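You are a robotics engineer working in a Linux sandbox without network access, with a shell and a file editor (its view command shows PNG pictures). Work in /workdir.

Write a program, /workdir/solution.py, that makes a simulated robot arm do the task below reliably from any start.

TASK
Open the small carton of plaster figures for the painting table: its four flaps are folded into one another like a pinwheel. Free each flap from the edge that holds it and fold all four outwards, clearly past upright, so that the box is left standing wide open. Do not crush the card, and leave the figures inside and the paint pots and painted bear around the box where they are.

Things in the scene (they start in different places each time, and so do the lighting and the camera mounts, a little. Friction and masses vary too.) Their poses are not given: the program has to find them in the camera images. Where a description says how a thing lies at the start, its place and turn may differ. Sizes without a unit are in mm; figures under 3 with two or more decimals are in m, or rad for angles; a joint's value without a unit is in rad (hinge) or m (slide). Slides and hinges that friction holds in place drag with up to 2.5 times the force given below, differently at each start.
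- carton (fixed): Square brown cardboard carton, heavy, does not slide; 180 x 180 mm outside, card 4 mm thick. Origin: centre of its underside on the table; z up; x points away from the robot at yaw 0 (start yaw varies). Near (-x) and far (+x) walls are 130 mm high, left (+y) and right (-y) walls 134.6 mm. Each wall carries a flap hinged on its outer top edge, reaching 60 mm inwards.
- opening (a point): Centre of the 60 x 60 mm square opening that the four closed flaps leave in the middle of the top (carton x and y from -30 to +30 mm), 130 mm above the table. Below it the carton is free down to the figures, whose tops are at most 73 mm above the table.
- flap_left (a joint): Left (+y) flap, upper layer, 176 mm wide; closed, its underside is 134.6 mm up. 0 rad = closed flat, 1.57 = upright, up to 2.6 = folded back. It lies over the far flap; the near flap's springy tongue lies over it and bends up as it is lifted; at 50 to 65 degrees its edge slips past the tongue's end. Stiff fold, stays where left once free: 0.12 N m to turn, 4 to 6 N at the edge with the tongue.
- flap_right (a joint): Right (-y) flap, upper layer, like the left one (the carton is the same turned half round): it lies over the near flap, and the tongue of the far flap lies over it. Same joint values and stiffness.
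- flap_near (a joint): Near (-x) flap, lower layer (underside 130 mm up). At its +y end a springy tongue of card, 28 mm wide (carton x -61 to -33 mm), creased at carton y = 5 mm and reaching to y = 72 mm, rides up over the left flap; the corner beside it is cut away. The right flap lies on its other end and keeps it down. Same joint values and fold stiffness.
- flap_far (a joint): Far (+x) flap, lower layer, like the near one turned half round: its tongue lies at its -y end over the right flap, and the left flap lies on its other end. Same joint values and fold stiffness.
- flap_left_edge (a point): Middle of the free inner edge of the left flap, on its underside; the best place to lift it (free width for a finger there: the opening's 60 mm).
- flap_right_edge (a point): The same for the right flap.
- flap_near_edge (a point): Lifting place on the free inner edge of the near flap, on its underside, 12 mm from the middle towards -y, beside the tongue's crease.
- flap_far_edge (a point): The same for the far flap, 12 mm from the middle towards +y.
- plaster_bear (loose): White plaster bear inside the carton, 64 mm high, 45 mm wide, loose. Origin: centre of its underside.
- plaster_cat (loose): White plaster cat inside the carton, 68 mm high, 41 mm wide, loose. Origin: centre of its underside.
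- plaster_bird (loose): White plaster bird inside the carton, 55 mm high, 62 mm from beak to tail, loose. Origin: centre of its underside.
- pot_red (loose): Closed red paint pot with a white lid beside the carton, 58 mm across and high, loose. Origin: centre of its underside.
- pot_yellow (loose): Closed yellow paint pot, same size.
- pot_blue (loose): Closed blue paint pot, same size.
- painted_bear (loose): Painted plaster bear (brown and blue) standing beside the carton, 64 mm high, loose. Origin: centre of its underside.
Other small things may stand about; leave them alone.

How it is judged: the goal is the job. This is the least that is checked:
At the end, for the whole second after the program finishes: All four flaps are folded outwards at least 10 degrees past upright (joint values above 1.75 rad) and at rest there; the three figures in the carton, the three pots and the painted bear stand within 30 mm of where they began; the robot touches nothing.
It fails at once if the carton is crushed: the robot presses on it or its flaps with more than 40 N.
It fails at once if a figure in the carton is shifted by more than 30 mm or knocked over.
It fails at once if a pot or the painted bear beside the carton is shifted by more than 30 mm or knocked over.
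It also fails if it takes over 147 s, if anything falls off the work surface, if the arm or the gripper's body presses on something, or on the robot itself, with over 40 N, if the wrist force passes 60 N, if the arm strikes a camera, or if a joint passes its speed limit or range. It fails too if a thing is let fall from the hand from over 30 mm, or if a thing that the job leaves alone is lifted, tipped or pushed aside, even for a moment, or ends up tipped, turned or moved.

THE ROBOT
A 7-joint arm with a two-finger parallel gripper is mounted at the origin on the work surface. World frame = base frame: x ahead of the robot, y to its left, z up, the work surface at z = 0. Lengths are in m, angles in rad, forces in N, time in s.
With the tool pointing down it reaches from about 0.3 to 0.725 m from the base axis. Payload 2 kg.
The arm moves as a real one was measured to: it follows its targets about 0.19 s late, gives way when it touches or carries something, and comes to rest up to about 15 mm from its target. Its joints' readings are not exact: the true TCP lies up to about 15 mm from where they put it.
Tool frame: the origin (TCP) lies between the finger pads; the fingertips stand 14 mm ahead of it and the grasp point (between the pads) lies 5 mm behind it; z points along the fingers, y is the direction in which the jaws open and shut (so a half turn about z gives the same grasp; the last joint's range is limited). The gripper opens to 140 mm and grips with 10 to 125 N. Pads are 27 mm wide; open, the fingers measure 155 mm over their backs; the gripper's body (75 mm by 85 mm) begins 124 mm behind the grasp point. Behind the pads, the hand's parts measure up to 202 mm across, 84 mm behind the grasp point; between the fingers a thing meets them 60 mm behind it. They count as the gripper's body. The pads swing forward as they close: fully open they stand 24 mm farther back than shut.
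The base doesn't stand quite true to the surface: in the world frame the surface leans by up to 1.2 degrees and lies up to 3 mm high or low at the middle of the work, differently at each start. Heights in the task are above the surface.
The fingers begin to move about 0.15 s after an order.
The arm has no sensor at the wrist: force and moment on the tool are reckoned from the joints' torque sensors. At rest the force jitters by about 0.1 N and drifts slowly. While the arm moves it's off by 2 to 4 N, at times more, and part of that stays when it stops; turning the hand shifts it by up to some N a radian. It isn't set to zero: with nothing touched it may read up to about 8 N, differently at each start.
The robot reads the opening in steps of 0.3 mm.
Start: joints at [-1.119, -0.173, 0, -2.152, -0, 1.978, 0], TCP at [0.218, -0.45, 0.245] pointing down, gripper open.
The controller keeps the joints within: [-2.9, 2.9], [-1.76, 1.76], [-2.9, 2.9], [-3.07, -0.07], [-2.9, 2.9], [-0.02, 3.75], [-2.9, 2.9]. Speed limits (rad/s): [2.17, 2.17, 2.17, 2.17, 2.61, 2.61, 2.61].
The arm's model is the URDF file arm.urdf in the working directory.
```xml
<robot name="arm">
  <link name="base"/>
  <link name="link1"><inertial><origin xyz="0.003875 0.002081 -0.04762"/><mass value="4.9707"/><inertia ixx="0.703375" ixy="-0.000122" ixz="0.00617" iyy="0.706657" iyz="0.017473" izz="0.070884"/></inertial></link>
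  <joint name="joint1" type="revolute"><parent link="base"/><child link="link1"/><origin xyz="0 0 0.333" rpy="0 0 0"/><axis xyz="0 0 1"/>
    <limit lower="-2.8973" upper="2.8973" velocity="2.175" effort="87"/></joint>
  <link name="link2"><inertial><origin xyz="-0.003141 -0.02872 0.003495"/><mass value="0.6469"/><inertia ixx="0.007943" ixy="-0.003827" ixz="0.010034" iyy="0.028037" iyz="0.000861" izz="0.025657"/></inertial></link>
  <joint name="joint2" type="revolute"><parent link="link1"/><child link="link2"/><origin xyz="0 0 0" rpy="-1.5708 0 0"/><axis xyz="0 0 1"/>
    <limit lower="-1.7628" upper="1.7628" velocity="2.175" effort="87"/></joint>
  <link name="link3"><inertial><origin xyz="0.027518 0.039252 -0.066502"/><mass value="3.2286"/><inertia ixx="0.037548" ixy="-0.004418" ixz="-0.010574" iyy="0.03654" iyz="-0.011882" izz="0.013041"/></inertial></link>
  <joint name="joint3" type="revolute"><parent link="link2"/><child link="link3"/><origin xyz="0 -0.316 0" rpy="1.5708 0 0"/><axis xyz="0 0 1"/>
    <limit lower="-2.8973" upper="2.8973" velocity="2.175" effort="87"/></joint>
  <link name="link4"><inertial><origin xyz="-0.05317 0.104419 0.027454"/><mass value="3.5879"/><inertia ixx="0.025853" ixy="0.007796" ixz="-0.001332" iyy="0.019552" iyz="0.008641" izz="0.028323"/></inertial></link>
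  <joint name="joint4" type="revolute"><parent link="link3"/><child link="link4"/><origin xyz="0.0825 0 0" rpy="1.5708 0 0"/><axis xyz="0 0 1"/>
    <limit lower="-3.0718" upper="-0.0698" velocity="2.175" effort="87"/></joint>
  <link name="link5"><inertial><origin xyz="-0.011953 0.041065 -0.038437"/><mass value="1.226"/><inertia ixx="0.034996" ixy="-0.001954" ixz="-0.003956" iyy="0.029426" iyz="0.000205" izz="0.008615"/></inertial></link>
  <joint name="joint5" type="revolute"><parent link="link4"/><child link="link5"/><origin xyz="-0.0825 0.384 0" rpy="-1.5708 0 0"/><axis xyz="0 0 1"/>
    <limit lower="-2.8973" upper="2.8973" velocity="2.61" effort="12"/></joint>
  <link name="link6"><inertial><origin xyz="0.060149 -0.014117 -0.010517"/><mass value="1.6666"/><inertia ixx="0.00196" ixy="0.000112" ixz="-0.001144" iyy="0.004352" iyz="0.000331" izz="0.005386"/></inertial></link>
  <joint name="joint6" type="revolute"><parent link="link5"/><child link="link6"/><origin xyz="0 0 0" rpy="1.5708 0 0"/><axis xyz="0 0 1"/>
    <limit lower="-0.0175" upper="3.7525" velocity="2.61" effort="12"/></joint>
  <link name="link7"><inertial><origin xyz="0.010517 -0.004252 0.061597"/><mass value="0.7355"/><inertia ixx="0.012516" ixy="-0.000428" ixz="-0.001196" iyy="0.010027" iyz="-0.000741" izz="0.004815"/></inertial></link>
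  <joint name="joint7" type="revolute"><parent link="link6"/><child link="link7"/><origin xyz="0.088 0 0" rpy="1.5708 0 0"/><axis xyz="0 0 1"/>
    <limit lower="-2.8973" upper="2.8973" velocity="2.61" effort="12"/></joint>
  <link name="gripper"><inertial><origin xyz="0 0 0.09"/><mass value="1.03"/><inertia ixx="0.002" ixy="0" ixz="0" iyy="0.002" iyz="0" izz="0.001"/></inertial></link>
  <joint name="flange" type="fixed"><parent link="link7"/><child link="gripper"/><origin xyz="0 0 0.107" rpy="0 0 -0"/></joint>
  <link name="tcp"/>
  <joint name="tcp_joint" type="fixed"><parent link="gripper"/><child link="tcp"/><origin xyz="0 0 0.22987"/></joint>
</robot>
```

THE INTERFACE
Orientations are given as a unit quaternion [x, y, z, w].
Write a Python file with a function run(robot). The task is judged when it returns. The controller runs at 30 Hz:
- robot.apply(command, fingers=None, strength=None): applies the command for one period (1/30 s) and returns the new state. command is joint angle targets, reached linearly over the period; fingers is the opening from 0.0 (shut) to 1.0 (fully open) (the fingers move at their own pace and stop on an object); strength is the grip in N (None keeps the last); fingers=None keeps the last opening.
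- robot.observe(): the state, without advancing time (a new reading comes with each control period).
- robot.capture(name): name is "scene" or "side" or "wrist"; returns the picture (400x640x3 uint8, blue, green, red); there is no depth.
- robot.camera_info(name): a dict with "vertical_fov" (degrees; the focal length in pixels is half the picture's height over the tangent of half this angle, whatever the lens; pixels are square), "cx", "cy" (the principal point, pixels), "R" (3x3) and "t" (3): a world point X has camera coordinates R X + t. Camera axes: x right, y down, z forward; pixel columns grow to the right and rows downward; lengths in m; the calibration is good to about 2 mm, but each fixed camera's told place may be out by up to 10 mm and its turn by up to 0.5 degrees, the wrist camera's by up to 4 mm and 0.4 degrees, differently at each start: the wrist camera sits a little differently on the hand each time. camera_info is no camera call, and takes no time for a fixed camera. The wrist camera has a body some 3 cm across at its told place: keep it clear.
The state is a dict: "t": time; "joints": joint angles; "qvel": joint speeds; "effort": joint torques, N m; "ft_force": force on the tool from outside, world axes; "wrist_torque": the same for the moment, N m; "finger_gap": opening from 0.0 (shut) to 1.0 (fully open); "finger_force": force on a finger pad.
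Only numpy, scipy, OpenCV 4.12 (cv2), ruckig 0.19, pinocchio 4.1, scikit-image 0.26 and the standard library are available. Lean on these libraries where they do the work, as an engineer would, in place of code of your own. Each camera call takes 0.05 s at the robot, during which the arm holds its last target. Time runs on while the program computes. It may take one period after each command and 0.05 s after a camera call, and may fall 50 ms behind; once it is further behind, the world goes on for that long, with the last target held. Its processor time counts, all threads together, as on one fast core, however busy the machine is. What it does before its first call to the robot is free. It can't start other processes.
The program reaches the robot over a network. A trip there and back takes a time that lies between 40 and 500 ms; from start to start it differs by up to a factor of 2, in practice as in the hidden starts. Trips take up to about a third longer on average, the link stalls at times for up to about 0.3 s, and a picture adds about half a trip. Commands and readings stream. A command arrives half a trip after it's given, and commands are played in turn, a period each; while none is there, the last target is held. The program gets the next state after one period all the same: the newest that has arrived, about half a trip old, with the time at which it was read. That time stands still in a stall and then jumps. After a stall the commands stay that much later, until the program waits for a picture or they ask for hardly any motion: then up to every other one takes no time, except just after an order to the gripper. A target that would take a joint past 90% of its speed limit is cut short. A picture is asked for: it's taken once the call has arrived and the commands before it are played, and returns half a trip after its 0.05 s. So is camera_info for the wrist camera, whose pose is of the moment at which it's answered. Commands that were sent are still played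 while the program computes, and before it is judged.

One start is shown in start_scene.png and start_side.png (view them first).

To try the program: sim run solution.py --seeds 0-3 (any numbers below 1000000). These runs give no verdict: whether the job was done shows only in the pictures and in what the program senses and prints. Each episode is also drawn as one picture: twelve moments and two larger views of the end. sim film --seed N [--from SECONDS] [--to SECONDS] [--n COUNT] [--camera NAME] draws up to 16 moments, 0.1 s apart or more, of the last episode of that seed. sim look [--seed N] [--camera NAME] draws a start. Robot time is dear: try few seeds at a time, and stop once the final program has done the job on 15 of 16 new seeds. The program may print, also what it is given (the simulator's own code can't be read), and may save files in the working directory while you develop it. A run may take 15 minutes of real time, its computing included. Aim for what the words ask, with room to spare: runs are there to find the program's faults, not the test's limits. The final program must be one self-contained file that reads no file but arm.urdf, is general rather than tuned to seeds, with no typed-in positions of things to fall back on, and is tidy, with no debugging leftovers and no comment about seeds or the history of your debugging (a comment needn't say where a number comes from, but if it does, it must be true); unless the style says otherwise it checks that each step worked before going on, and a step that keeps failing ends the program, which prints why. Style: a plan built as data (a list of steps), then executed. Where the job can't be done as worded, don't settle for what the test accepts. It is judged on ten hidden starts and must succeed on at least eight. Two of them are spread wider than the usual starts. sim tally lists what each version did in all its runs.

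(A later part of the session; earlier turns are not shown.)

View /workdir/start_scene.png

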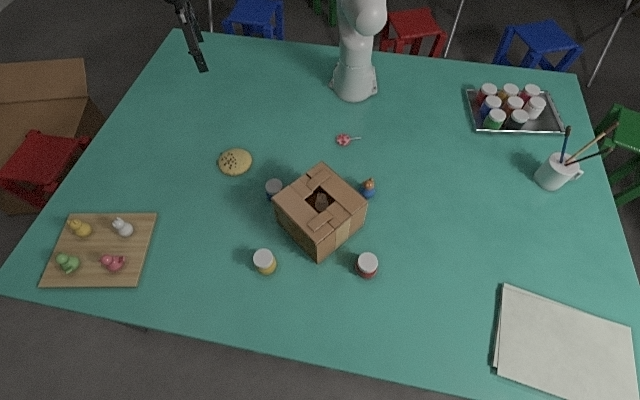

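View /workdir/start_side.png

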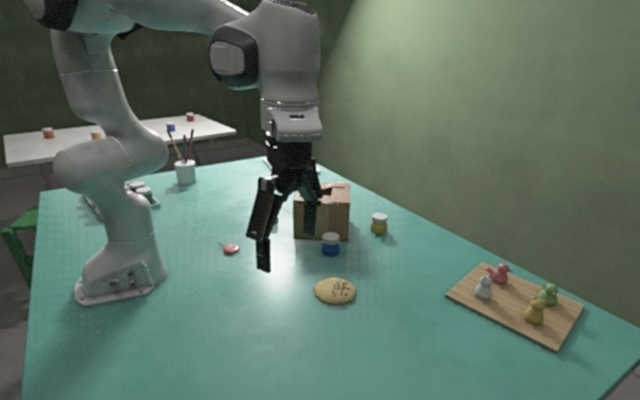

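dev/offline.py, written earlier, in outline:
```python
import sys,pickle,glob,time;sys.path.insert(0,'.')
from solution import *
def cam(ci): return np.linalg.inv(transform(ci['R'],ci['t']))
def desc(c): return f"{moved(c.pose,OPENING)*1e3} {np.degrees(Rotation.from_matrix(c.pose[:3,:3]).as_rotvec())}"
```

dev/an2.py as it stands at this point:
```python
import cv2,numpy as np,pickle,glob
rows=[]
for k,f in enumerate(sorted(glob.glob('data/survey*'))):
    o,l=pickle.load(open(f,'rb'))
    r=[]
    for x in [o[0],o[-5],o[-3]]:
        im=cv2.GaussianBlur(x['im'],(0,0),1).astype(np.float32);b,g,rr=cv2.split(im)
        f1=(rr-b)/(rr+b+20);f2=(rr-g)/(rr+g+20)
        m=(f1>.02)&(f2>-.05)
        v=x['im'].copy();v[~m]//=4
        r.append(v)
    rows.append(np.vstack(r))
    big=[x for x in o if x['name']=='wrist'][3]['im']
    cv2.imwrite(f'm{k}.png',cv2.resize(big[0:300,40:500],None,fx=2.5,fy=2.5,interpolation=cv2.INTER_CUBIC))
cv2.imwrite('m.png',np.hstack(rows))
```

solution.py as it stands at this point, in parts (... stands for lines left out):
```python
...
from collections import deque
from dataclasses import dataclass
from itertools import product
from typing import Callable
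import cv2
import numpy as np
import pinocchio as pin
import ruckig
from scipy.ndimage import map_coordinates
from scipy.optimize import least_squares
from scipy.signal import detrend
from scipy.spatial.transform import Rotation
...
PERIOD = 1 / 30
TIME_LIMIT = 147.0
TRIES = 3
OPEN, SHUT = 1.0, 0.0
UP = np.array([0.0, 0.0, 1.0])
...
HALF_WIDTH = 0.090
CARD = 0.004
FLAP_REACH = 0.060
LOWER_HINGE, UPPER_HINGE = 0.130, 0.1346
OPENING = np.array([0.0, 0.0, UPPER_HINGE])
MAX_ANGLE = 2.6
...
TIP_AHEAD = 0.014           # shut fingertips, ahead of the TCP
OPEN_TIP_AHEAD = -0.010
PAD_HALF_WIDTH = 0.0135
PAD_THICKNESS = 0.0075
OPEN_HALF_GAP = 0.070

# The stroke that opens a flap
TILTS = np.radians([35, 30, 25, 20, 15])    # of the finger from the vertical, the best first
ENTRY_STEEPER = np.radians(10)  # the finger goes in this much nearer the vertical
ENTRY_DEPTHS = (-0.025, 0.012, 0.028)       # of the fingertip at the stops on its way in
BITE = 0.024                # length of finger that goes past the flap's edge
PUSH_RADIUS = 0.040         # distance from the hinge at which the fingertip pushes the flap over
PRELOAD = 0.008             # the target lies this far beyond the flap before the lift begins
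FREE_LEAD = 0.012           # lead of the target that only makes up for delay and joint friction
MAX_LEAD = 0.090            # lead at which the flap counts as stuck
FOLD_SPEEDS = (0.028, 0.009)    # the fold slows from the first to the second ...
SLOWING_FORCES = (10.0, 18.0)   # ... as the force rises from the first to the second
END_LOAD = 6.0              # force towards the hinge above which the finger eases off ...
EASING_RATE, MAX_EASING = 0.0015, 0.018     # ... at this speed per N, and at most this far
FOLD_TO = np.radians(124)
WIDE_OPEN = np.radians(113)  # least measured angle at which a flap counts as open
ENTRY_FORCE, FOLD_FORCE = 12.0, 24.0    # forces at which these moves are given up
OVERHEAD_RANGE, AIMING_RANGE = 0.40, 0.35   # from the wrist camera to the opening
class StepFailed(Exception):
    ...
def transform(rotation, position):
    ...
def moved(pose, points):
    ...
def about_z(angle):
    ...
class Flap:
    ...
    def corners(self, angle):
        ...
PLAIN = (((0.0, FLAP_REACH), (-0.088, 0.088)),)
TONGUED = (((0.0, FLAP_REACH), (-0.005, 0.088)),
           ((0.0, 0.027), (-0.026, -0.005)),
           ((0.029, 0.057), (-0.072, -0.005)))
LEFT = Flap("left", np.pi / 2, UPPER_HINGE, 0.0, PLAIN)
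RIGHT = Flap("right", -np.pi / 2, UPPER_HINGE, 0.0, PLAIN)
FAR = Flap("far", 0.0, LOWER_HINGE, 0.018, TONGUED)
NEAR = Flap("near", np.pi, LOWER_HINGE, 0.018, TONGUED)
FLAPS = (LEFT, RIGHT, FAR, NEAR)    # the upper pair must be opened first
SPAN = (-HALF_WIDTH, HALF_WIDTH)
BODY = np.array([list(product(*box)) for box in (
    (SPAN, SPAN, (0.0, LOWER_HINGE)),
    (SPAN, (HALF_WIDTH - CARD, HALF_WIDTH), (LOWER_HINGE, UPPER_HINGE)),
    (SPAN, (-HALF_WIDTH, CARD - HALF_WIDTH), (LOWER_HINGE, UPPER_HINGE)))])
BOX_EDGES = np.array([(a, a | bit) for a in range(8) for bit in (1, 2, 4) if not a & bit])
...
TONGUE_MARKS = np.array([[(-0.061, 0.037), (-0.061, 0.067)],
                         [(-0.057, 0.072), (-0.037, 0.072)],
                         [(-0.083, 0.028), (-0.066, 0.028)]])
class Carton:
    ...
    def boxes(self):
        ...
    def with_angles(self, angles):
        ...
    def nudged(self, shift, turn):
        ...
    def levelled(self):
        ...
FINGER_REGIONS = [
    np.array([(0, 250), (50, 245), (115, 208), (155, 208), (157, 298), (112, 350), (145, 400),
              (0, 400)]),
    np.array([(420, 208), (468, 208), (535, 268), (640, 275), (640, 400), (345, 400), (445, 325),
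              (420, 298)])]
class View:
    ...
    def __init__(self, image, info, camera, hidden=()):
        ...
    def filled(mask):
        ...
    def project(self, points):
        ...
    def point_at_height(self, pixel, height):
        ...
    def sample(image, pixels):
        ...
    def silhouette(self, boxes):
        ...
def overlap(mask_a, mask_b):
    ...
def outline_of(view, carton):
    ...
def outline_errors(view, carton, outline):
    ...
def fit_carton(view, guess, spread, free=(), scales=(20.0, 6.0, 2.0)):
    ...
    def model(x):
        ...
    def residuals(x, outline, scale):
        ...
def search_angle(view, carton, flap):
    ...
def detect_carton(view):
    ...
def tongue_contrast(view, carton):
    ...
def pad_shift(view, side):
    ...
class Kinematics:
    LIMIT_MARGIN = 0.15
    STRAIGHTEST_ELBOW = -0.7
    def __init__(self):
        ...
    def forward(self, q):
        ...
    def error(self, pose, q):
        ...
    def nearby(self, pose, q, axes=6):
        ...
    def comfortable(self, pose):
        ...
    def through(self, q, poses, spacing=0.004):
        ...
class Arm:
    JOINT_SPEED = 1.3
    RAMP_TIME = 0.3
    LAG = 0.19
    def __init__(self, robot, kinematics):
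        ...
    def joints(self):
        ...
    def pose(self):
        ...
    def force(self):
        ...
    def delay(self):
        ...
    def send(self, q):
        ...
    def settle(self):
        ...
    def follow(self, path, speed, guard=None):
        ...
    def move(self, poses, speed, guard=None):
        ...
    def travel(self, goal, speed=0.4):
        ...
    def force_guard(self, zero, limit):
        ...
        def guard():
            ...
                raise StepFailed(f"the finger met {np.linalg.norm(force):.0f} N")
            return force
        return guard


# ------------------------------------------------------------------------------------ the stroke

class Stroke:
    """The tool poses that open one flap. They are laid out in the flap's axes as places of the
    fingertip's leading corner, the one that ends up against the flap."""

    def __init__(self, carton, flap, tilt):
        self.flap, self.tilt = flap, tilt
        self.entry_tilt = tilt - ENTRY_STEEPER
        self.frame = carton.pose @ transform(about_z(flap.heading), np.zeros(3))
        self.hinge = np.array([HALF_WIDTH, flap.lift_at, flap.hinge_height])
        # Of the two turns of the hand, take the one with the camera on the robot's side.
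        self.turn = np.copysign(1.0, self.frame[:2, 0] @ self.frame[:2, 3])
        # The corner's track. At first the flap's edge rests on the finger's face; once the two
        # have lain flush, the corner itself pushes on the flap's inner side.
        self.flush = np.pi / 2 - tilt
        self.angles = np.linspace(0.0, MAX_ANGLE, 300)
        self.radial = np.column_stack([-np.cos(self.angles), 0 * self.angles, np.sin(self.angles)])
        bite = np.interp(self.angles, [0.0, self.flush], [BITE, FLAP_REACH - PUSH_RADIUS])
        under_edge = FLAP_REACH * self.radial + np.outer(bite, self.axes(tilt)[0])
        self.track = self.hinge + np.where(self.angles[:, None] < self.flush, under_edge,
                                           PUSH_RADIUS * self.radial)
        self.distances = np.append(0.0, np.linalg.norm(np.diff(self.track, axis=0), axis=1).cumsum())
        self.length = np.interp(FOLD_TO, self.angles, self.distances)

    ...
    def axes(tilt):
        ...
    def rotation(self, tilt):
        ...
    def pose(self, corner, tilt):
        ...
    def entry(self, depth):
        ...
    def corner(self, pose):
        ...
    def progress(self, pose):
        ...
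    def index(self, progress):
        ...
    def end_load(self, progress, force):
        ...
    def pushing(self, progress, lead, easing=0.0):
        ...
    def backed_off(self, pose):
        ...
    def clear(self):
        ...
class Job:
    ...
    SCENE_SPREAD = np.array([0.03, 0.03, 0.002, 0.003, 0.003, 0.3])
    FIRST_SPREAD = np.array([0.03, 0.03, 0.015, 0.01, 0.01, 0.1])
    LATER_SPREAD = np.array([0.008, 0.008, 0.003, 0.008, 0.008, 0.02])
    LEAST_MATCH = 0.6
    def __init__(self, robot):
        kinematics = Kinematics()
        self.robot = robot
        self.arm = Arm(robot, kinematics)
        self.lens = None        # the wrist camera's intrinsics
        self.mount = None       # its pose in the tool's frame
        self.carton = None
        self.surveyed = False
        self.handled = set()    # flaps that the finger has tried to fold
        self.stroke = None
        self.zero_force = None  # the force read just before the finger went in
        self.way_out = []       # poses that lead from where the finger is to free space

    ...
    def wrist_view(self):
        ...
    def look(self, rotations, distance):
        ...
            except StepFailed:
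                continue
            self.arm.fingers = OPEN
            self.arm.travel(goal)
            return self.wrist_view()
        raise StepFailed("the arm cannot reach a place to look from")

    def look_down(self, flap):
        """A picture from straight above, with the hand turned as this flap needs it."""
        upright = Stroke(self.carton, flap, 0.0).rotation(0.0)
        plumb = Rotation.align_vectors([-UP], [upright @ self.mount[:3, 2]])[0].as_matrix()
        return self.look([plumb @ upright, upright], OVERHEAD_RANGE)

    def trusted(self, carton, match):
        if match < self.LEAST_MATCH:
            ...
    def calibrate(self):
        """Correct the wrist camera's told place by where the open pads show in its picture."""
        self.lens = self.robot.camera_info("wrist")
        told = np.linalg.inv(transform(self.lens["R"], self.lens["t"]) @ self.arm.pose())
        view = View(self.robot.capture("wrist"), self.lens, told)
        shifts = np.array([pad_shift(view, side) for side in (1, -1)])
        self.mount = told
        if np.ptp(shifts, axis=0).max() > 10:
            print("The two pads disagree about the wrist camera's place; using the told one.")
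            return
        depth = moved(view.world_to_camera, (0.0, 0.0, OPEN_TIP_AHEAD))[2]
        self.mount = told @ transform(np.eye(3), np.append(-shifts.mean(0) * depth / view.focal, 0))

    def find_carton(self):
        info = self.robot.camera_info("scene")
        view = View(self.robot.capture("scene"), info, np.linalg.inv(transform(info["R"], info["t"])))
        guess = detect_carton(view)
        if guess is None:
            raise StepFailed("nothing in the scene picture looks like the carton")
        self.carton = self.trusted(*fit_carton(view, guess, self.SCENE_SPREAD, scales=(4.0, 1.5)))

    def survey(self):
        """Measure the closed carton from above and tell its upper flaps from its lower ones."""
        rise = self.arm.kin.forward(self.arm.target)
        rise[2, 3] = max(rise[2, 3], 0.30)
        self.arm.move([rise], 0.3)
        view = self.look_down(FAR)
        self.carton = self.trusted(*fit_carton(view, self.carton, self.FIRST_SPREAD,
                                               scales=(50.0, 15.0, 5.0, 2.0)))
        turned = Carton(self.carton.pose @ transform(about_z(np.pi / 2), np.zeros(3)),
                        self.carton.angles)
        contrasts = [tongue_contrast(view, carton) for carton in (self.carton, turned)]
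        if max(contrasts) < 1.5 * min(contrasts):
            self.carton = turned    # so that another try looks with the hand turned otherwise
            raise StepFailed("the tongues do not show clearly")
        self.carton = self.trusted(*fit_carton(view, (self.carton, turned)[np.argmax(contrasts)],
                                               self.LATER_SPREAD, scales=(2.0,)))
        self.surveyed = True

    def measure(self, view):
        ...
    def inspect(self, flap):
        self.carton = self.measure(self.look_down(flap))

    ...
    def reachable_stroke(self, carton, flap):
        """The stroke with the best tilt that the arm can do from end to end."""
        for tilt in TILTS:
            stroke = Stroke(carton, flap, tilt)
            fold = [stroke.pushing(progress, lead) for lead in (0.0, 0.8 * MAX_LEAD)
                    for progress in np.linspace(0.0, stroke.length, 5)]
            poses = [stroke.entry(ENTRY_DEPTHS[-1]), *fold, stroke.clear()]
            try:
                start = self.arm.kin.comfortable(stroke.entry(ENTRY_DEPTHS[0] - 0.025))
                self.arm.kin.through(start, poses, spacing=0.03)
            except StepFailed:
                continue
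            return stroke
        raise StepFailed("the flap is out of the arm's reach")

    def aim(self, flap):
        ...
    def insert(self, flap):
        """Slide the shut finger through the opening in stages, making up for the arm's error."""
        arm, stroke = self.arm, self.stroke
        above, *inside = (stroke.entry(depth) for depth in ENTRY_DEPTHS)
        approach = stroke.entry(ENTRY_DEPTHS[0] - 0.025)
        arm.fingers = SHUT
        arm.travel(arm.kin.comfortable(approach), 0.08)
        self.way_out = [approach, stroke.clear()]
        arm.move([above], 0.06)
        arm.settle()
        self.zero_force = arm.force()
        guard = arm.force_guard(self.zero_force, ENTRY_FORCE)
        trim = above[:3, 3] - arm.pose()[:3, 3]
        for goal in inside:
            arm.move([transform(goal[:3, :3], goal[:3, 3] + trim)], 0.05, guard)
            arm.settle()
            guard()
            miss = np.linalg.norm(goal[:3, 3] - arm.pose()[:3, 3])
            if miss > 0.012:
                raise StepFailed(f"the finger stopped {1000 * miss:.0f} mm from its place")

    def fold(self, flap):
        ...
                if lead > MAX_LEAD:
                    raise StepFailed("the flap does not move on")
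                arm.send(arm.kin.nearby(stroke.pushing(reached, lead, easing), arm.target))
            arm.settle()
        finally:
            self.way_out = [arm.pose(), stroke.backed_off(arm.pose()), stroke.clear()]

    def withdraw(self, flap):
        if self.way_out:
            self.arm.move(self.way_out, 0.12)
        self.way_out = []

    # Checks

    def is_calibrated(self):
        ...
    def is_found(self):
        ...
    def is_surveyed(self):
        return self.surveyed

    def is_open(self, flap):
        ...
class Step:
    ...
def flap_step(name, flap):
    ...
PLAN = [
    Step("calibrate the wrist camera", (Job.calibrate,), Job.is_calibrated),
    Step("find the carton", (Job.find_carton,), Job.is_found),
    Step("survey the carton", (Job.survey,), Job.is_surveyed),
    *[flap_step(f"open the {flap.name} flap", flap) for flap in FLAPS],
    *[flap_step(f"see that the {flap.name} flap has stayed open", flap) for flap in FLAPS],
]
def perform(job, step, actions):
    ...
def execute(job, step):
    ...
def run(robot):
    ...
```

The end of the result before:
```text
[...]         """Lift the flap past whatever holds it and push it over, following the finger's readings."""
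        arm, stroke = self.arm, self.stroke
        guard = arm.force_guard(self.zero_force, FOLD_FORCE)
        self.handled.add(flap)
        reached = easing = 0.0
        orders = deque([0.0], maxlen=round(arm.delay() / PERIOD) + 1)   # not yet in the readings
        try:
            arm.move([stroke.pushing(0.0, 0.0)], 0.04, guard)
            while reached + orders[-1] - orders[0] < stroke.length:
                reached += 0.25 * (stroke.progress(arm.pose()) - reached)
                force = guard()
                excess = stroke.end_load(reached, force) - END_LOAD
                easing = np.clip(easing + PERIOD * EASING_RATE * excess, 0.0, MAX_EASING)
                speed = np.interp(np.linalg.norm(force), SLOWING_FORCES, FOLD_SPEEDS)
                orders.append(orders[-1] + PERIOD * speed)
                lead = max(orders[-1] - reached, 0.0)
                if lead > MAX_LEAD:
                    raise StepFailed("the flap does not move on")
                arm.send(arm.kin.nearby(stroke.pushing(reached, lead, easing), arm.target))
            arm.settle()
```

```bash
cd /workdir; python3 - <<'E'
s=open('solution.py').read()
def rep(a,b):
    global s
    assert s.count(a)==1,a
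    s=s.replace(a,b)
rep('''class Stroke:
''','''def hand_turn(carton, flap):
    """Which of the hand's two turns for this flap (+1 or -1) has the camera on the robot's side."""
    outwards = carton.pose[:3, :3] @ about_z(flap.heading)[:, 0]
    return np.copysign(1.0, outwards[:2] @ carton.pose[:2, 3])


class Stroke:
''')
rep('''    def __init__(self, carton, flap, tilt):
        self.flap, self.tilt = flap, tilt
''','''    def __init__(self, carton, flap, turn, tilt):
        self.flap, self.turn, self.tilt = flap, turn, tilt
''')
rep('''        # Of the two turns of the hand, take the one with the camera on the robot's side.
        self.turn = np.copysign(1.0, self.frame[:2, 0] @ self.frame[:2, 3])
''','')
rep('''    def look_down(self, flap):
        """A picture from straight above, with the hand turned as this flap needs it."""
        upright = Stroke(self.carton, flap, 0.0)''','''    def look_down(self, flap, turn):
        """A picture from straight above, with the hand turned as for this flap."""
        upright = Stroke(self.carton, flap, turn, 0.0)''')
rep("self.look_down(FAR)","self.look_down(FAR, hand_turn(self.carton, FAR))")
rep("self.look_down(flap))","self.look_down(flap, self.turns[flap]))")
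rep("Stroke(carton, flap, tilt)","Stroke(carton, flap, self.turns[flap], tilt)")
rep("        self.surveyed = False\n","        self.turns = None       # the hand's turn for each flap, settled by the survey\n")
rep("        self.surveyed = True\n","        self.turns = {flap: hand_turn(self.carton, flap) for flap in FLAPS}\n")
rep("return self.surveyed","return self.turns is not None")
rep("np.ptp(shifts, axis=0).max() > 10","np.ptp(shifts, axis=0).max() > 14")
rep("ENTRY_DEPTHS = (-0.025, 0.012, 0.028)       # of the fingertip at the stops on its way in","ENTRY_DEPTHS = (-0.050, -0.025, 0.012, 0.028)   # of the fingertip at the stages of its way in")
rep("stroke.entry(ENTRY_DEPTHS[0] - 0.025))\n                self","stroke.entry(ENTRY_DEPTHS[0]))\n                self")
rep('''        above, *inside = (stroke.entry(depth) for depth in ENTRY_DEPTHS)
        approach = stroke.entry(ENTRY_DEPTHS[0] - 0.025)
''','''        approach, above, *inside = (stroke.entry(depth) for depth in ENTRY_DEPTHS)
''')
rep('''        kinematics = Kinematics()
        self.robot = robot
        self.arm = Arm(robot, kinematics)''','''        self.robot = robot
        self.arm = Arm(robot, Kinematics())''')
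rep("    def withdraw(self, flap):\n","    def withdraw(self, _flap):\n")
open('solution.py','w').write(s)
E
for s in $(seq 500 539); do sim look --seed $s --camera scene; done | awk '{print $2}' > looks.txt
cat > dev/looks.py <<'E'
import sys;sys.path.insert(0,'dev')
from offline import *
ci=pickle.load(open(sorted(glob.glob('data/survey*'))[0],'rb'))[0][0]['ci'];T=[]
for f in open('looks.txt').read().split():
    im=cv2.imread(f);v=View(im,ci,cam(ci));c=detect_carton(v)
    if c is None: print(f,'NONE');T.append(im[110:310,220:420]);continue
    c,m=fit_carton(v,c,Job.SCENE_SPREAD,scales=(4,1.5));print(desc(c),round(m,2))
    p=v.project(moved(c.pose,OPENING)).astype(int);T.append(draw(im,v,c)[p[1]-70:p[1]+90,p[0]-80:p[0]+80])
cv2.imwrite('m.png',np.vstack([np.hstack([cv2.resize(t,(160,160)) for t in T[i:i+8]]) for i in range(0,40,8)]))
E
python3 dev/looks.py
```

View /workdir/m.png

```text
[578.3  68.5 128. ] [ -0.    0.  -10.9] 0.86
[546.9 -44.7 129.6] [ 0.  -0.  13.4] 0.97
[613.   37.6 130.8] [ 0.1  0.  20.2] 0.89
[629.1   5.8 128. ] [-0.   0.  16.5] 0.97
[ 490.5 -224.2  131.8] [-0. -0. 13.] 0.95
[516.6 108.4 131.9] [ -0.   -0.  -28.6] 0.98
[590.1  89.9 128.4] [ -0.    0.  -13.5] 0.9
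[558.2 -80.3 132.4] [ -0.   -0.  -13.8] 0.82
[538.8  16.7 131.9] [ -0.    0.  -32.7] 0.84
[595.8 102.2 127.5] [ 0.   0.  -0.6] 0.98
[562.  -64.4 131.6] [-0.  -0.  -2.6] 0.81
[488.8   8.4 132.1] [ 0.  -0.  36.5] 0.98
[535.4  54.2 130.7] [ -0.1   0.  -26.4] 0.94
[546.1  58.1 131.1] [ 0. -0. -2.] 0.98
[538.9 152.3 131.6] [ 0.   0.  10.1] 0.82
[ 595.9 -152.5  130.9] [-0.1 -0.   9.2] 0.98
[498.8 -29.7 131.5] [ -0.    0.  -29.2] 0.96
[565.5  96.9 130.9] [ -0.    0.  -38.1] 1.0
[532.8  51.3 130.6] [ -0.1   0.  -17.3] 0.97
[ 503.1 -130.2  130.6] [ -0.   -0.  -18.2] 0.93
[625.9 -47.6 129.5] [0.  0.  9.4] 0.9
[ 571.3 -126.5  132. ] [ -0.   0. -17.] 0.86
[605.4  55.5 131.3] [ -0.   0. -38.] 0.75
[491.4 229.3 128.6] [-0.   0.  -8.9] 0.96
[579.3  12.8 130.7] [-0.  -0.  -5.9] 0.91
[ 469.9 -201.5  134.7] [  0.    0.  -35.4] 0.96
[618.8 -80.7 131.7] [ 0.   0.  18.5] 0.98
[554.6  18.2 127. ] [ 0.   0.  -2.7] 0.96
[ 563.5 -143.   131.5] [ -0.   -0.  -17.1] 0.85
[595.5 -89.6 132.1] [ -0.    0.  -33.6] 0.73
[557.9 -77.3 131.9] [ -0.    0.  -10.2] 0.81
[500.6 212.3 132.8] [ 0.  -0.   6.1] 0.74
[ 580.3 -159.6  131. ] [-0.   0.  32.5] 1.0
[620.9 131.2 131. ] [0.  0.  4.3] 0.81
[595.5  88.9 130.2] [0.  0.  4.2] 0.87
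[ 603.  -134.2  130.2] [-0.1 -0.  12.2] 0.97
[ 565.1 -176.4  131.4] [-0.   0.   0.2] 0.88
[508.1 228.6 132.5] [0. 0. 6.] 0.77
[516.7 135.6 131.5] [ -0.    0.  -42.8] 0.81
[538.2  42.  131.8] [-0.   0.  -6.5] 0.78
```

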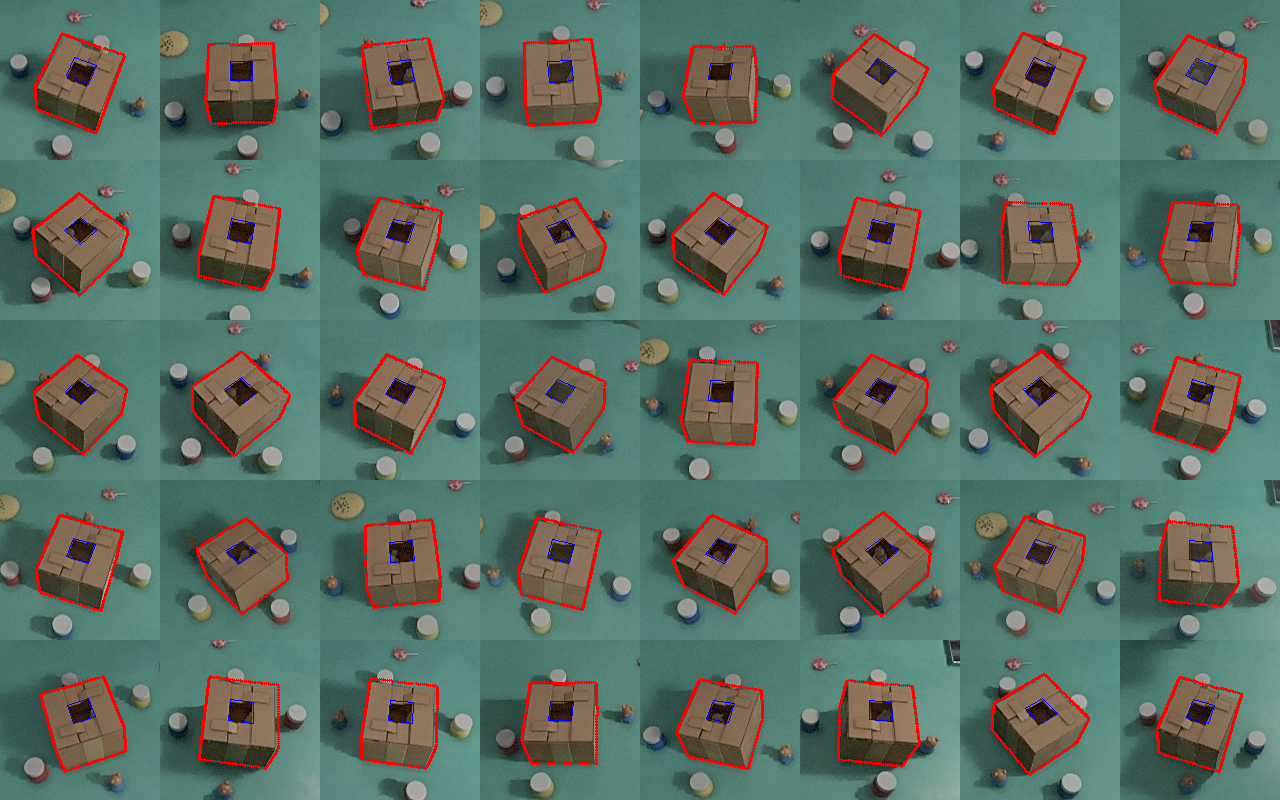

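```bash
cd /workdir; cat > dev/looks2.py <<'E'
import sys;sys.path.insert(0,'dev')
from offline import *
ci=pickle.load(open(sorted(glob.glob('data/survey*'))[0],'rb'))[0][0]['ci'];T=[];U=[]
F=open('looks.txt').read().split()
for i in (22,29,31,37,39):
    im=cv2.imread(F[i]);v=View(im,ci,cam(ci));c=detect_carton(v)
    p=v.project(moved(c.pose,OPENING)).astype(int);sl=np.s_[p[1]-60:p[1]+80,p[0]-70:p[0]+70]
    o=im.copy();o[v.card==0]//=4;T.append(im[sl]);U.append(o[sl])
cv2.imwrite('m.png',cv2.resize(np.vstack([np.hstack(T),np.hstack(U)]),None,fx=2,fy=2))
E
python3 dev/looks2.py
```

View /workdir/m.png

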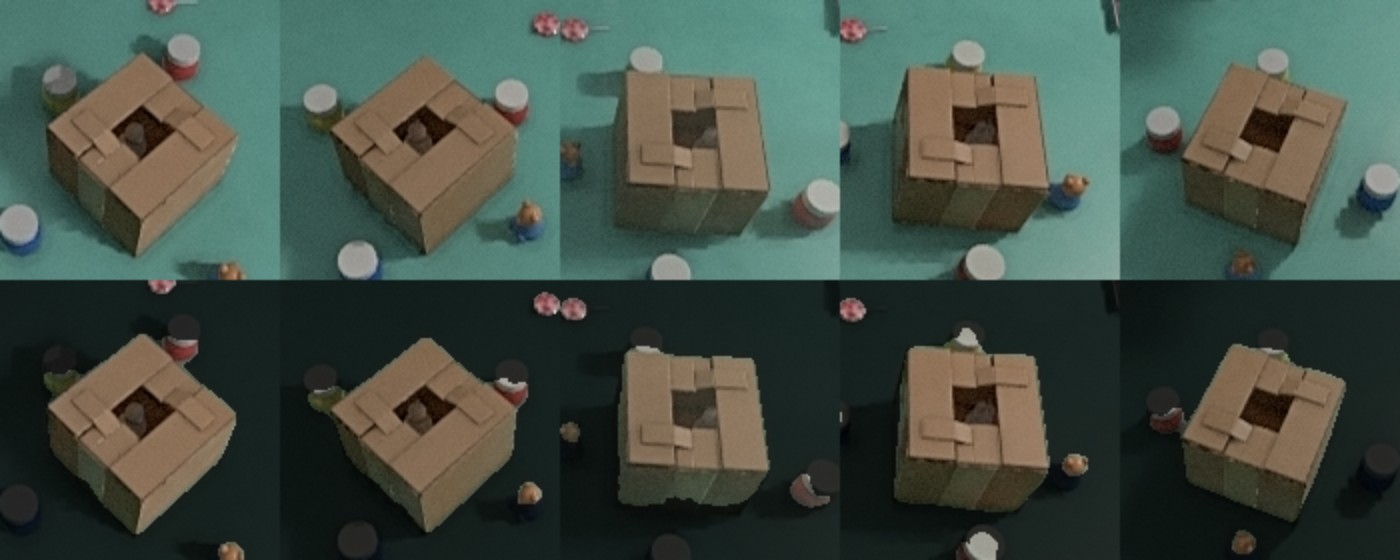

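```bash
cd /workdir; python3 - <<'E'
s=open('solution.py').read()
a="self.carton = self.trusted(*fit_carton(view, guess, self.SCENE_SPREAD, scales=(4.0, 1.5)))"
assert a in s
s=s.replace(a,"self.carton, _ = fit_carton(view, guess, self.SCENE_SPREAD, scales=(4.0, 1.5))")
s=s.replace('''    def find_carton(self):
''','''    def find_carton(self):
        """A rough pose from the scene camera, enough to bring the wrist camera over the carton."""
''')
open('solution.py','w').write(s)
E
sim run solution.py --seeds 100-107
```

```text
seed 100: ran (79.63 s, 0.11 s of it while the program computed)
  peaks (forces smoothed over 0.04 s; joint_speed as a share of its limit): {'wrist_N': 13.63, 'joint_speed': 0.56}
  printed:
    The carton is open. Flap angles in degrees: left 131, right 142, far 140, near 140.
seed 101: ran (79.41 s, 0.14 s of it while the program computed)
  peaks (forces smoothed over 0.04 s; joint_speed as a share of its limit): {'wrist_N': 13.62, 'joint_speed': 0.59}
  printed:
    The carton is open. Flap angles in degrees: left 131, right 134, far 146, near 138.
seed 102: ran (85.66 s, 0.05 s of it while the program computed)
  peaks (forces smoothed over 0.04 s; joint_speed as a share of its limit): {'wrist_N': 14.58, 'joint_speed': 0.54}
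  printed:
    The carton is open. Flap angles in degrees: left 139, right 143, far 143, near 143.
seed 103: ran (80.98 s, 0.23 s of it while the program computed)
  peaks (forces smoothed over 0.04 s; joint_speed as a share of its limit): {'wrist_N': 16.51, 'joint_speed': 0.57}
  printed:
    The carton is open. Flap angles in degrees: left 140, right 137, far 143, near 139.
seed 104: ran (80.48 s, 0.06 s of it while the program computed)
  peaks (forces smoothed over 0.04 s; joint_speed as a share of its limit): {'wrist_N': 13.93, 'joint_speed': 0.61}
  printed:
    The carton is open. Flap angles in degrees: left 141, right 137, far 145, near 139.
seed 105: ran (82.17 s, 0.05 s of it while the program computed)
  peaks (forces smoothed over 0.04 s; joint_speed as a share of its limit): {'wrist_N': 13.68, 'joint_speed': 0.56}
  printed:
    The carton is open. Flap angles in degrees: left 133, right 140, far 143, near 142.
seed 106: ran (85.24 s, 0.11 s of it while the program computed)
  peaks (forces smoothed over 0.04 s; joint_speed as a share of its limit): {'wrist_N': 10.74, 'joint_speed': 0.56}
  printed:
    The carton is open. Flap angles in degrees: left 136, right 131, far 148, near 134.
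seed 107: ran (83.54 s, 0.05 s of it while the program computed)
  peaks (forces smoothed over 0.04 s; joint_speed as a share of its limit): {'wrist_N': 14.7, 'joint_speed': 0.56}
  printed:
    The carton is open. Flap angles in degrees: left 138, right 138, far 142, near 145.
seed 100 drawn, picture: /workdir/pics/film_22_100.png
seed 101 drawn, picture: /workdir/pics/film_22_101.png
seed 102 drawn, picture: /workdir/pics/film_22_102.png
seed 103 drawn, picture: /workdir/pics/film_22_103.png
seed 104 drawn, picture: /workdir/pics/film_22_104.png
seed 105 drawn, picture: /workdir/pics/film_22_105.png
seed 106 drawn, picture: /workdir/pics/film_22_106.png
seed 107 drawn, picture: /workdir/pics/film_22_107.png
8 run
```

```bash
cd /workdir; sim run solution.py --seeds 108-115 | grep -v drawn; python3 - <<'E'
import cv2,numpy as np,glob
for k,r in enumerate((range(100,108),range(108,116))):
    rows=[]
    for s in r:
        im=cv2.imread(sorted(glob.glob(f'pics/film_*_{s}.png'))[-1])
        a=cv2.resize(im[55:185,85:225],(280,260));b=cv2.resize(im[505:635,985:1125],(280,260));c=cv2.resize(im[675:,:600],(347,260),interpolation=cv2.INTER_AREA)
        cv2.putText(a,str(s),(5,20),0,.7,(0,255,255),2)
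        rows.append(np.hstack([a,b,c]))
    cv2.imwrite(f'm{k}.png',np.vstack([np.hstack(rows[i:i+2]) for i in range(0,8,2)]))
E
sim tally
```

View /workdir/m0.png

View /workdir/m1.png

```text
seed 108: ran (85.24 s, 0.1 s of it while the program computed)
  peaks (forces smoothed over 0.04 s; joint_speed as a share of its limit): {'wrist_N': 15.93, 'joint_speed': 0.56}
  printed:
    The carton is open. Flap angles in degrees: left 143, right 143, far 141, near 148.
seed 109: ran (84.83 s, 0.1 s of it while the program computed)
  peaks (forces smoothed over 0.04 s; joint_speed as a share of its limit): {'wrist_N': 12.21, 'joint_speed': 0.56}
  printed:
    The carton is open. Flap angles in degrees: left 126, right 142, far 142, near 136.
seed 110: ran (81.45 s, 0.05 s of it while the program computed)
  peaks (forces smoothed over 0.04 s; joint_speed as a share of its limit): {'wrist_N': 11.78, 'joint_speed': 0.57}
  printed:
    The carton is open. Flap angles in degrees: left 133, right 133, far 142, near 136.
seed 111: ran (89.84 s, 0.05 s of it while the program computed)
  peaks (forces smoothed over 0.04 s; joint_speed as a share of its limit): {'wrist_N': 11.3, 'joint_speed': 0.57}
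  printed:
    The carton is open. Flap angles in degrees: left 131, right 130, far 145, near 136.
seed 112: ran (84.43 s, 0.11 s of it while the program computed)
  peaks (forces smoothed over 0.04 s; joint_speed as a share of its limit): {'wrist_N': 13.21, 'joint_speed': 0.56}
  printed:
    The carton is open. Flap angles in degrees: left 136, right 143, far 133, near 143.
seed 113: ran (82.49 s, 0.05 s of it while the program computed)
  peaks (forces smoothed over 0.04 s; joint_speed as a share of its limit): {'wrist_N': 13.78, 'joint_speed': 0.56}
  printed:
    The carton is open. Flap angles in degrees: left 137, right 134, far 142, near 140.
seed 114: ran (84.45 s, 0.12 s of it while the program computed)
  peaks (forces smoothed over 0.04 s; joint_speed as a share of its limit): {'wrist_N': 14.52, 'joint_speed': 0.59}
  printed:
    The carton is open. Flap angles in degrees: left 139, right 145, far 144, near 146.
seed 115: ran (86.08 s, 0.05 s of it while the program computed)
  peaks (forces smoothed over 0.04 s; joint_speed as a share of its limit): {'wrist_N': 15.74, 'joint_speed': 0.56}
  printed:
    The carton is open. Flap angles in degrees: left 139, right 142, far 149, near 141.
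8 run
version 1, dev/survey.py: 2 runs, on seeds 0-1; peak wrist force 1 N, highest fall 0 mm, largest shift of a thing to be left alone 0 mm
version 2, dev/try.py: 1 runs, on seeds 0; peak wrist force 30 N, highest fall 0 mm, largest shift of a thing to be left alone 0 mm
version 3, dev/try.py: 2 runs, on seeds 0-1; peak wrist force 34 N, highest fall 0 mm, largest shift of a thing to be left alone 0 mm
version 4, dev/try.py: 3 runs, on seeds 0-2; peak wrist force 18 N, highest fall 0 mm, largest shift of a thing to be left alone 0 mm
version 5, dev/try.py: 5 runs, on seeds 2-6; peak wrist force 17 N, highest fall 0 mm, largest shift of a thing to be left alone 0 mm
version 6, dev/try.py: 1 runs, on seeds 6; peak wrist force 11 N, highest fall 0 mm, largest shift of a thing to be left alone 0 mm
version 7, solution.py as it stands: 16 runs, on seeds 100-115; peak wrist force 16 N, highest fall 0 mm, largest shift of a thing to be left alone 0 mm
```

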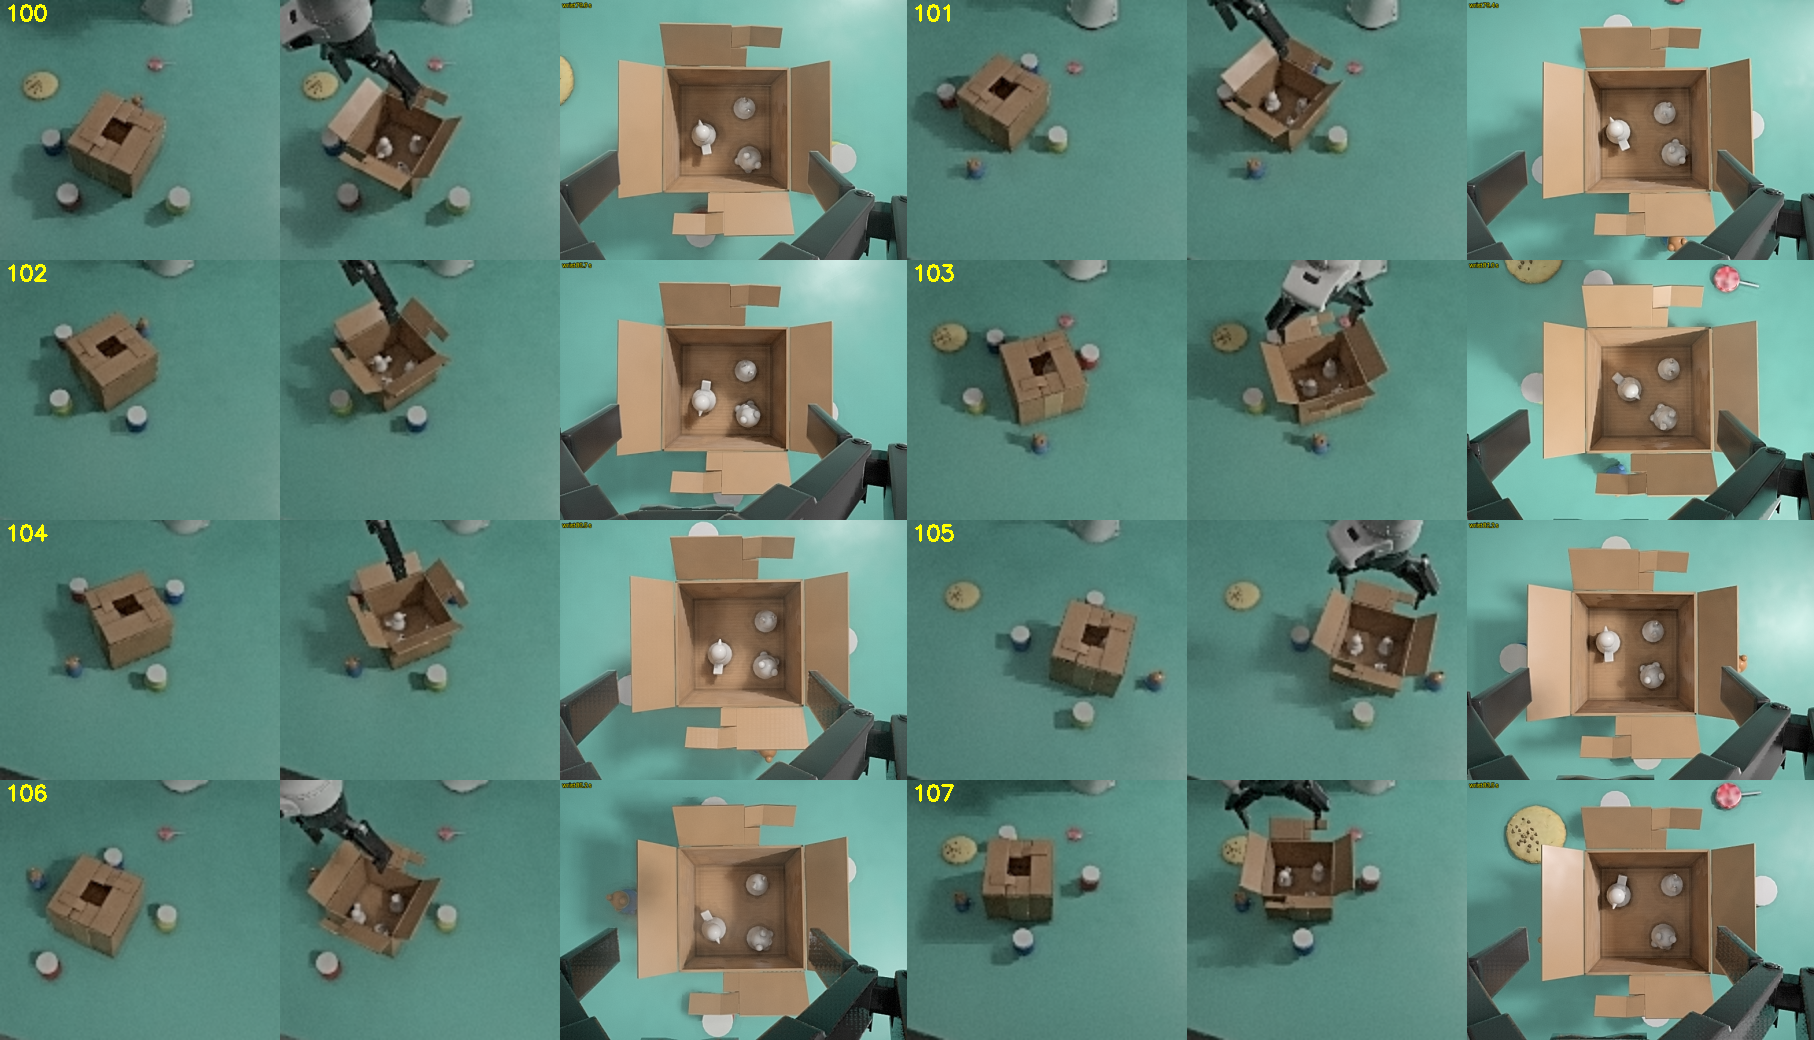

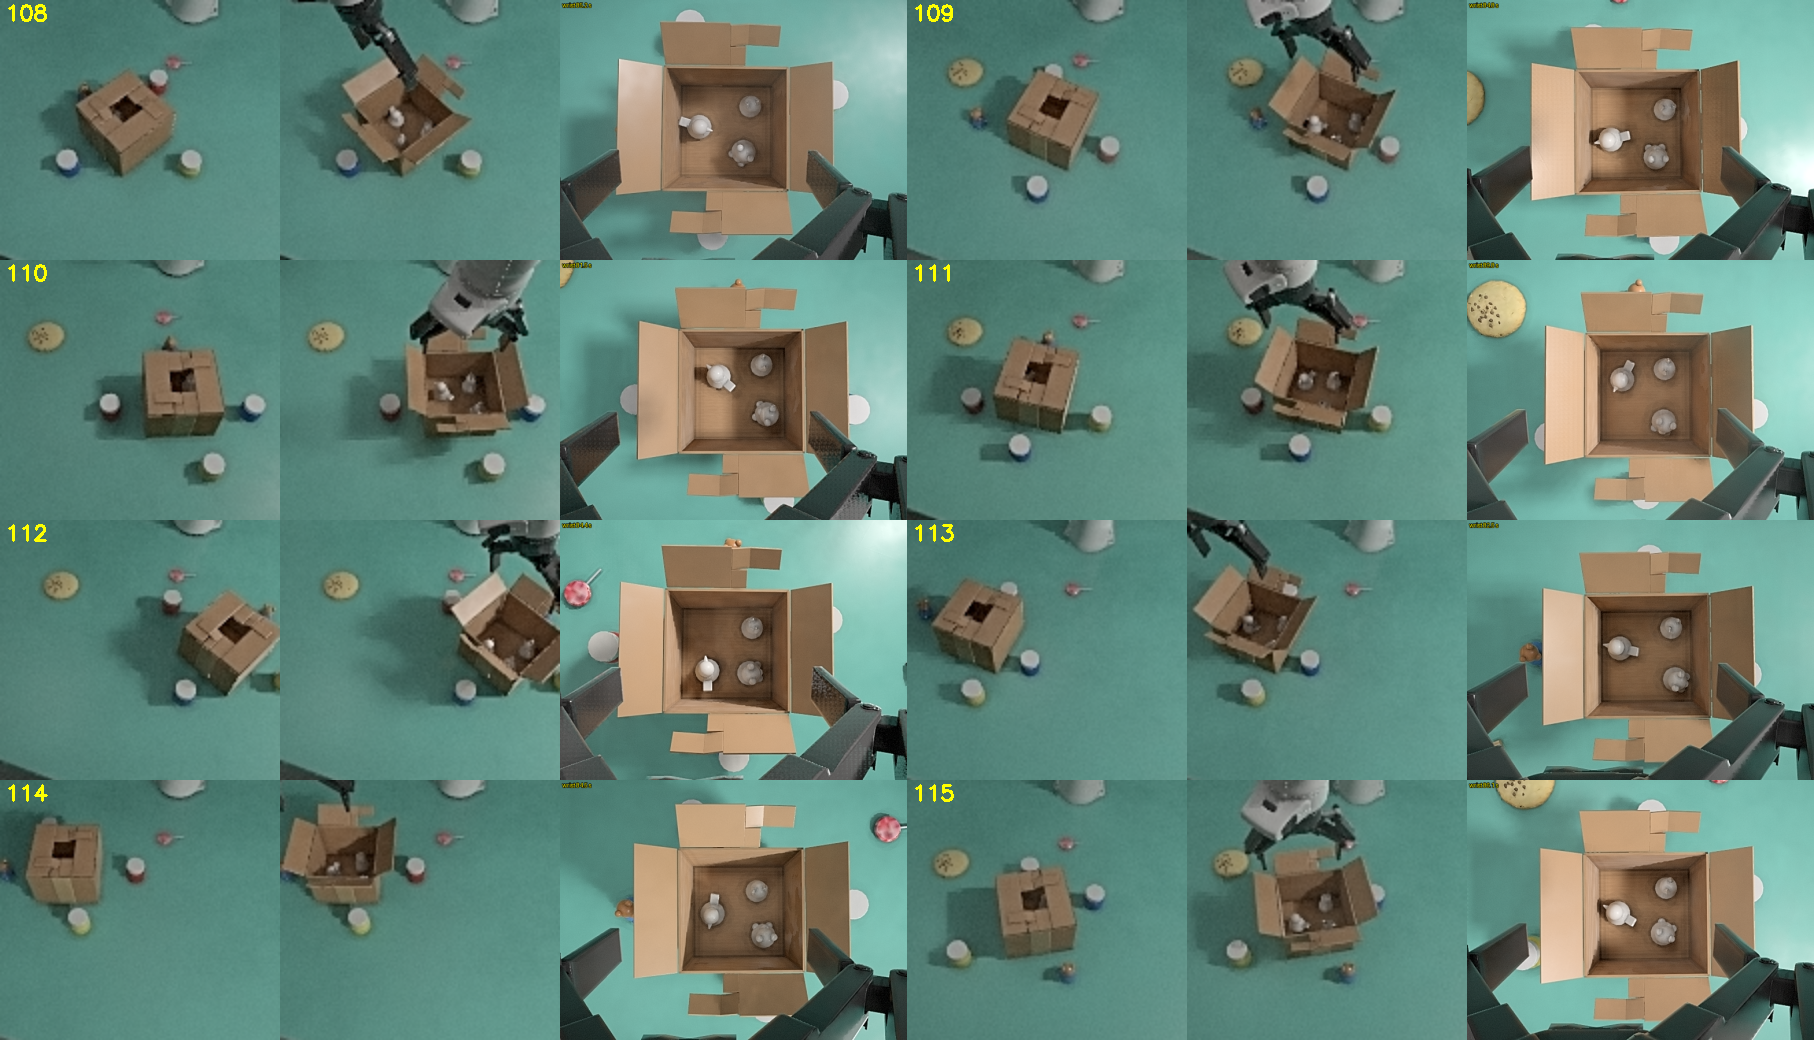

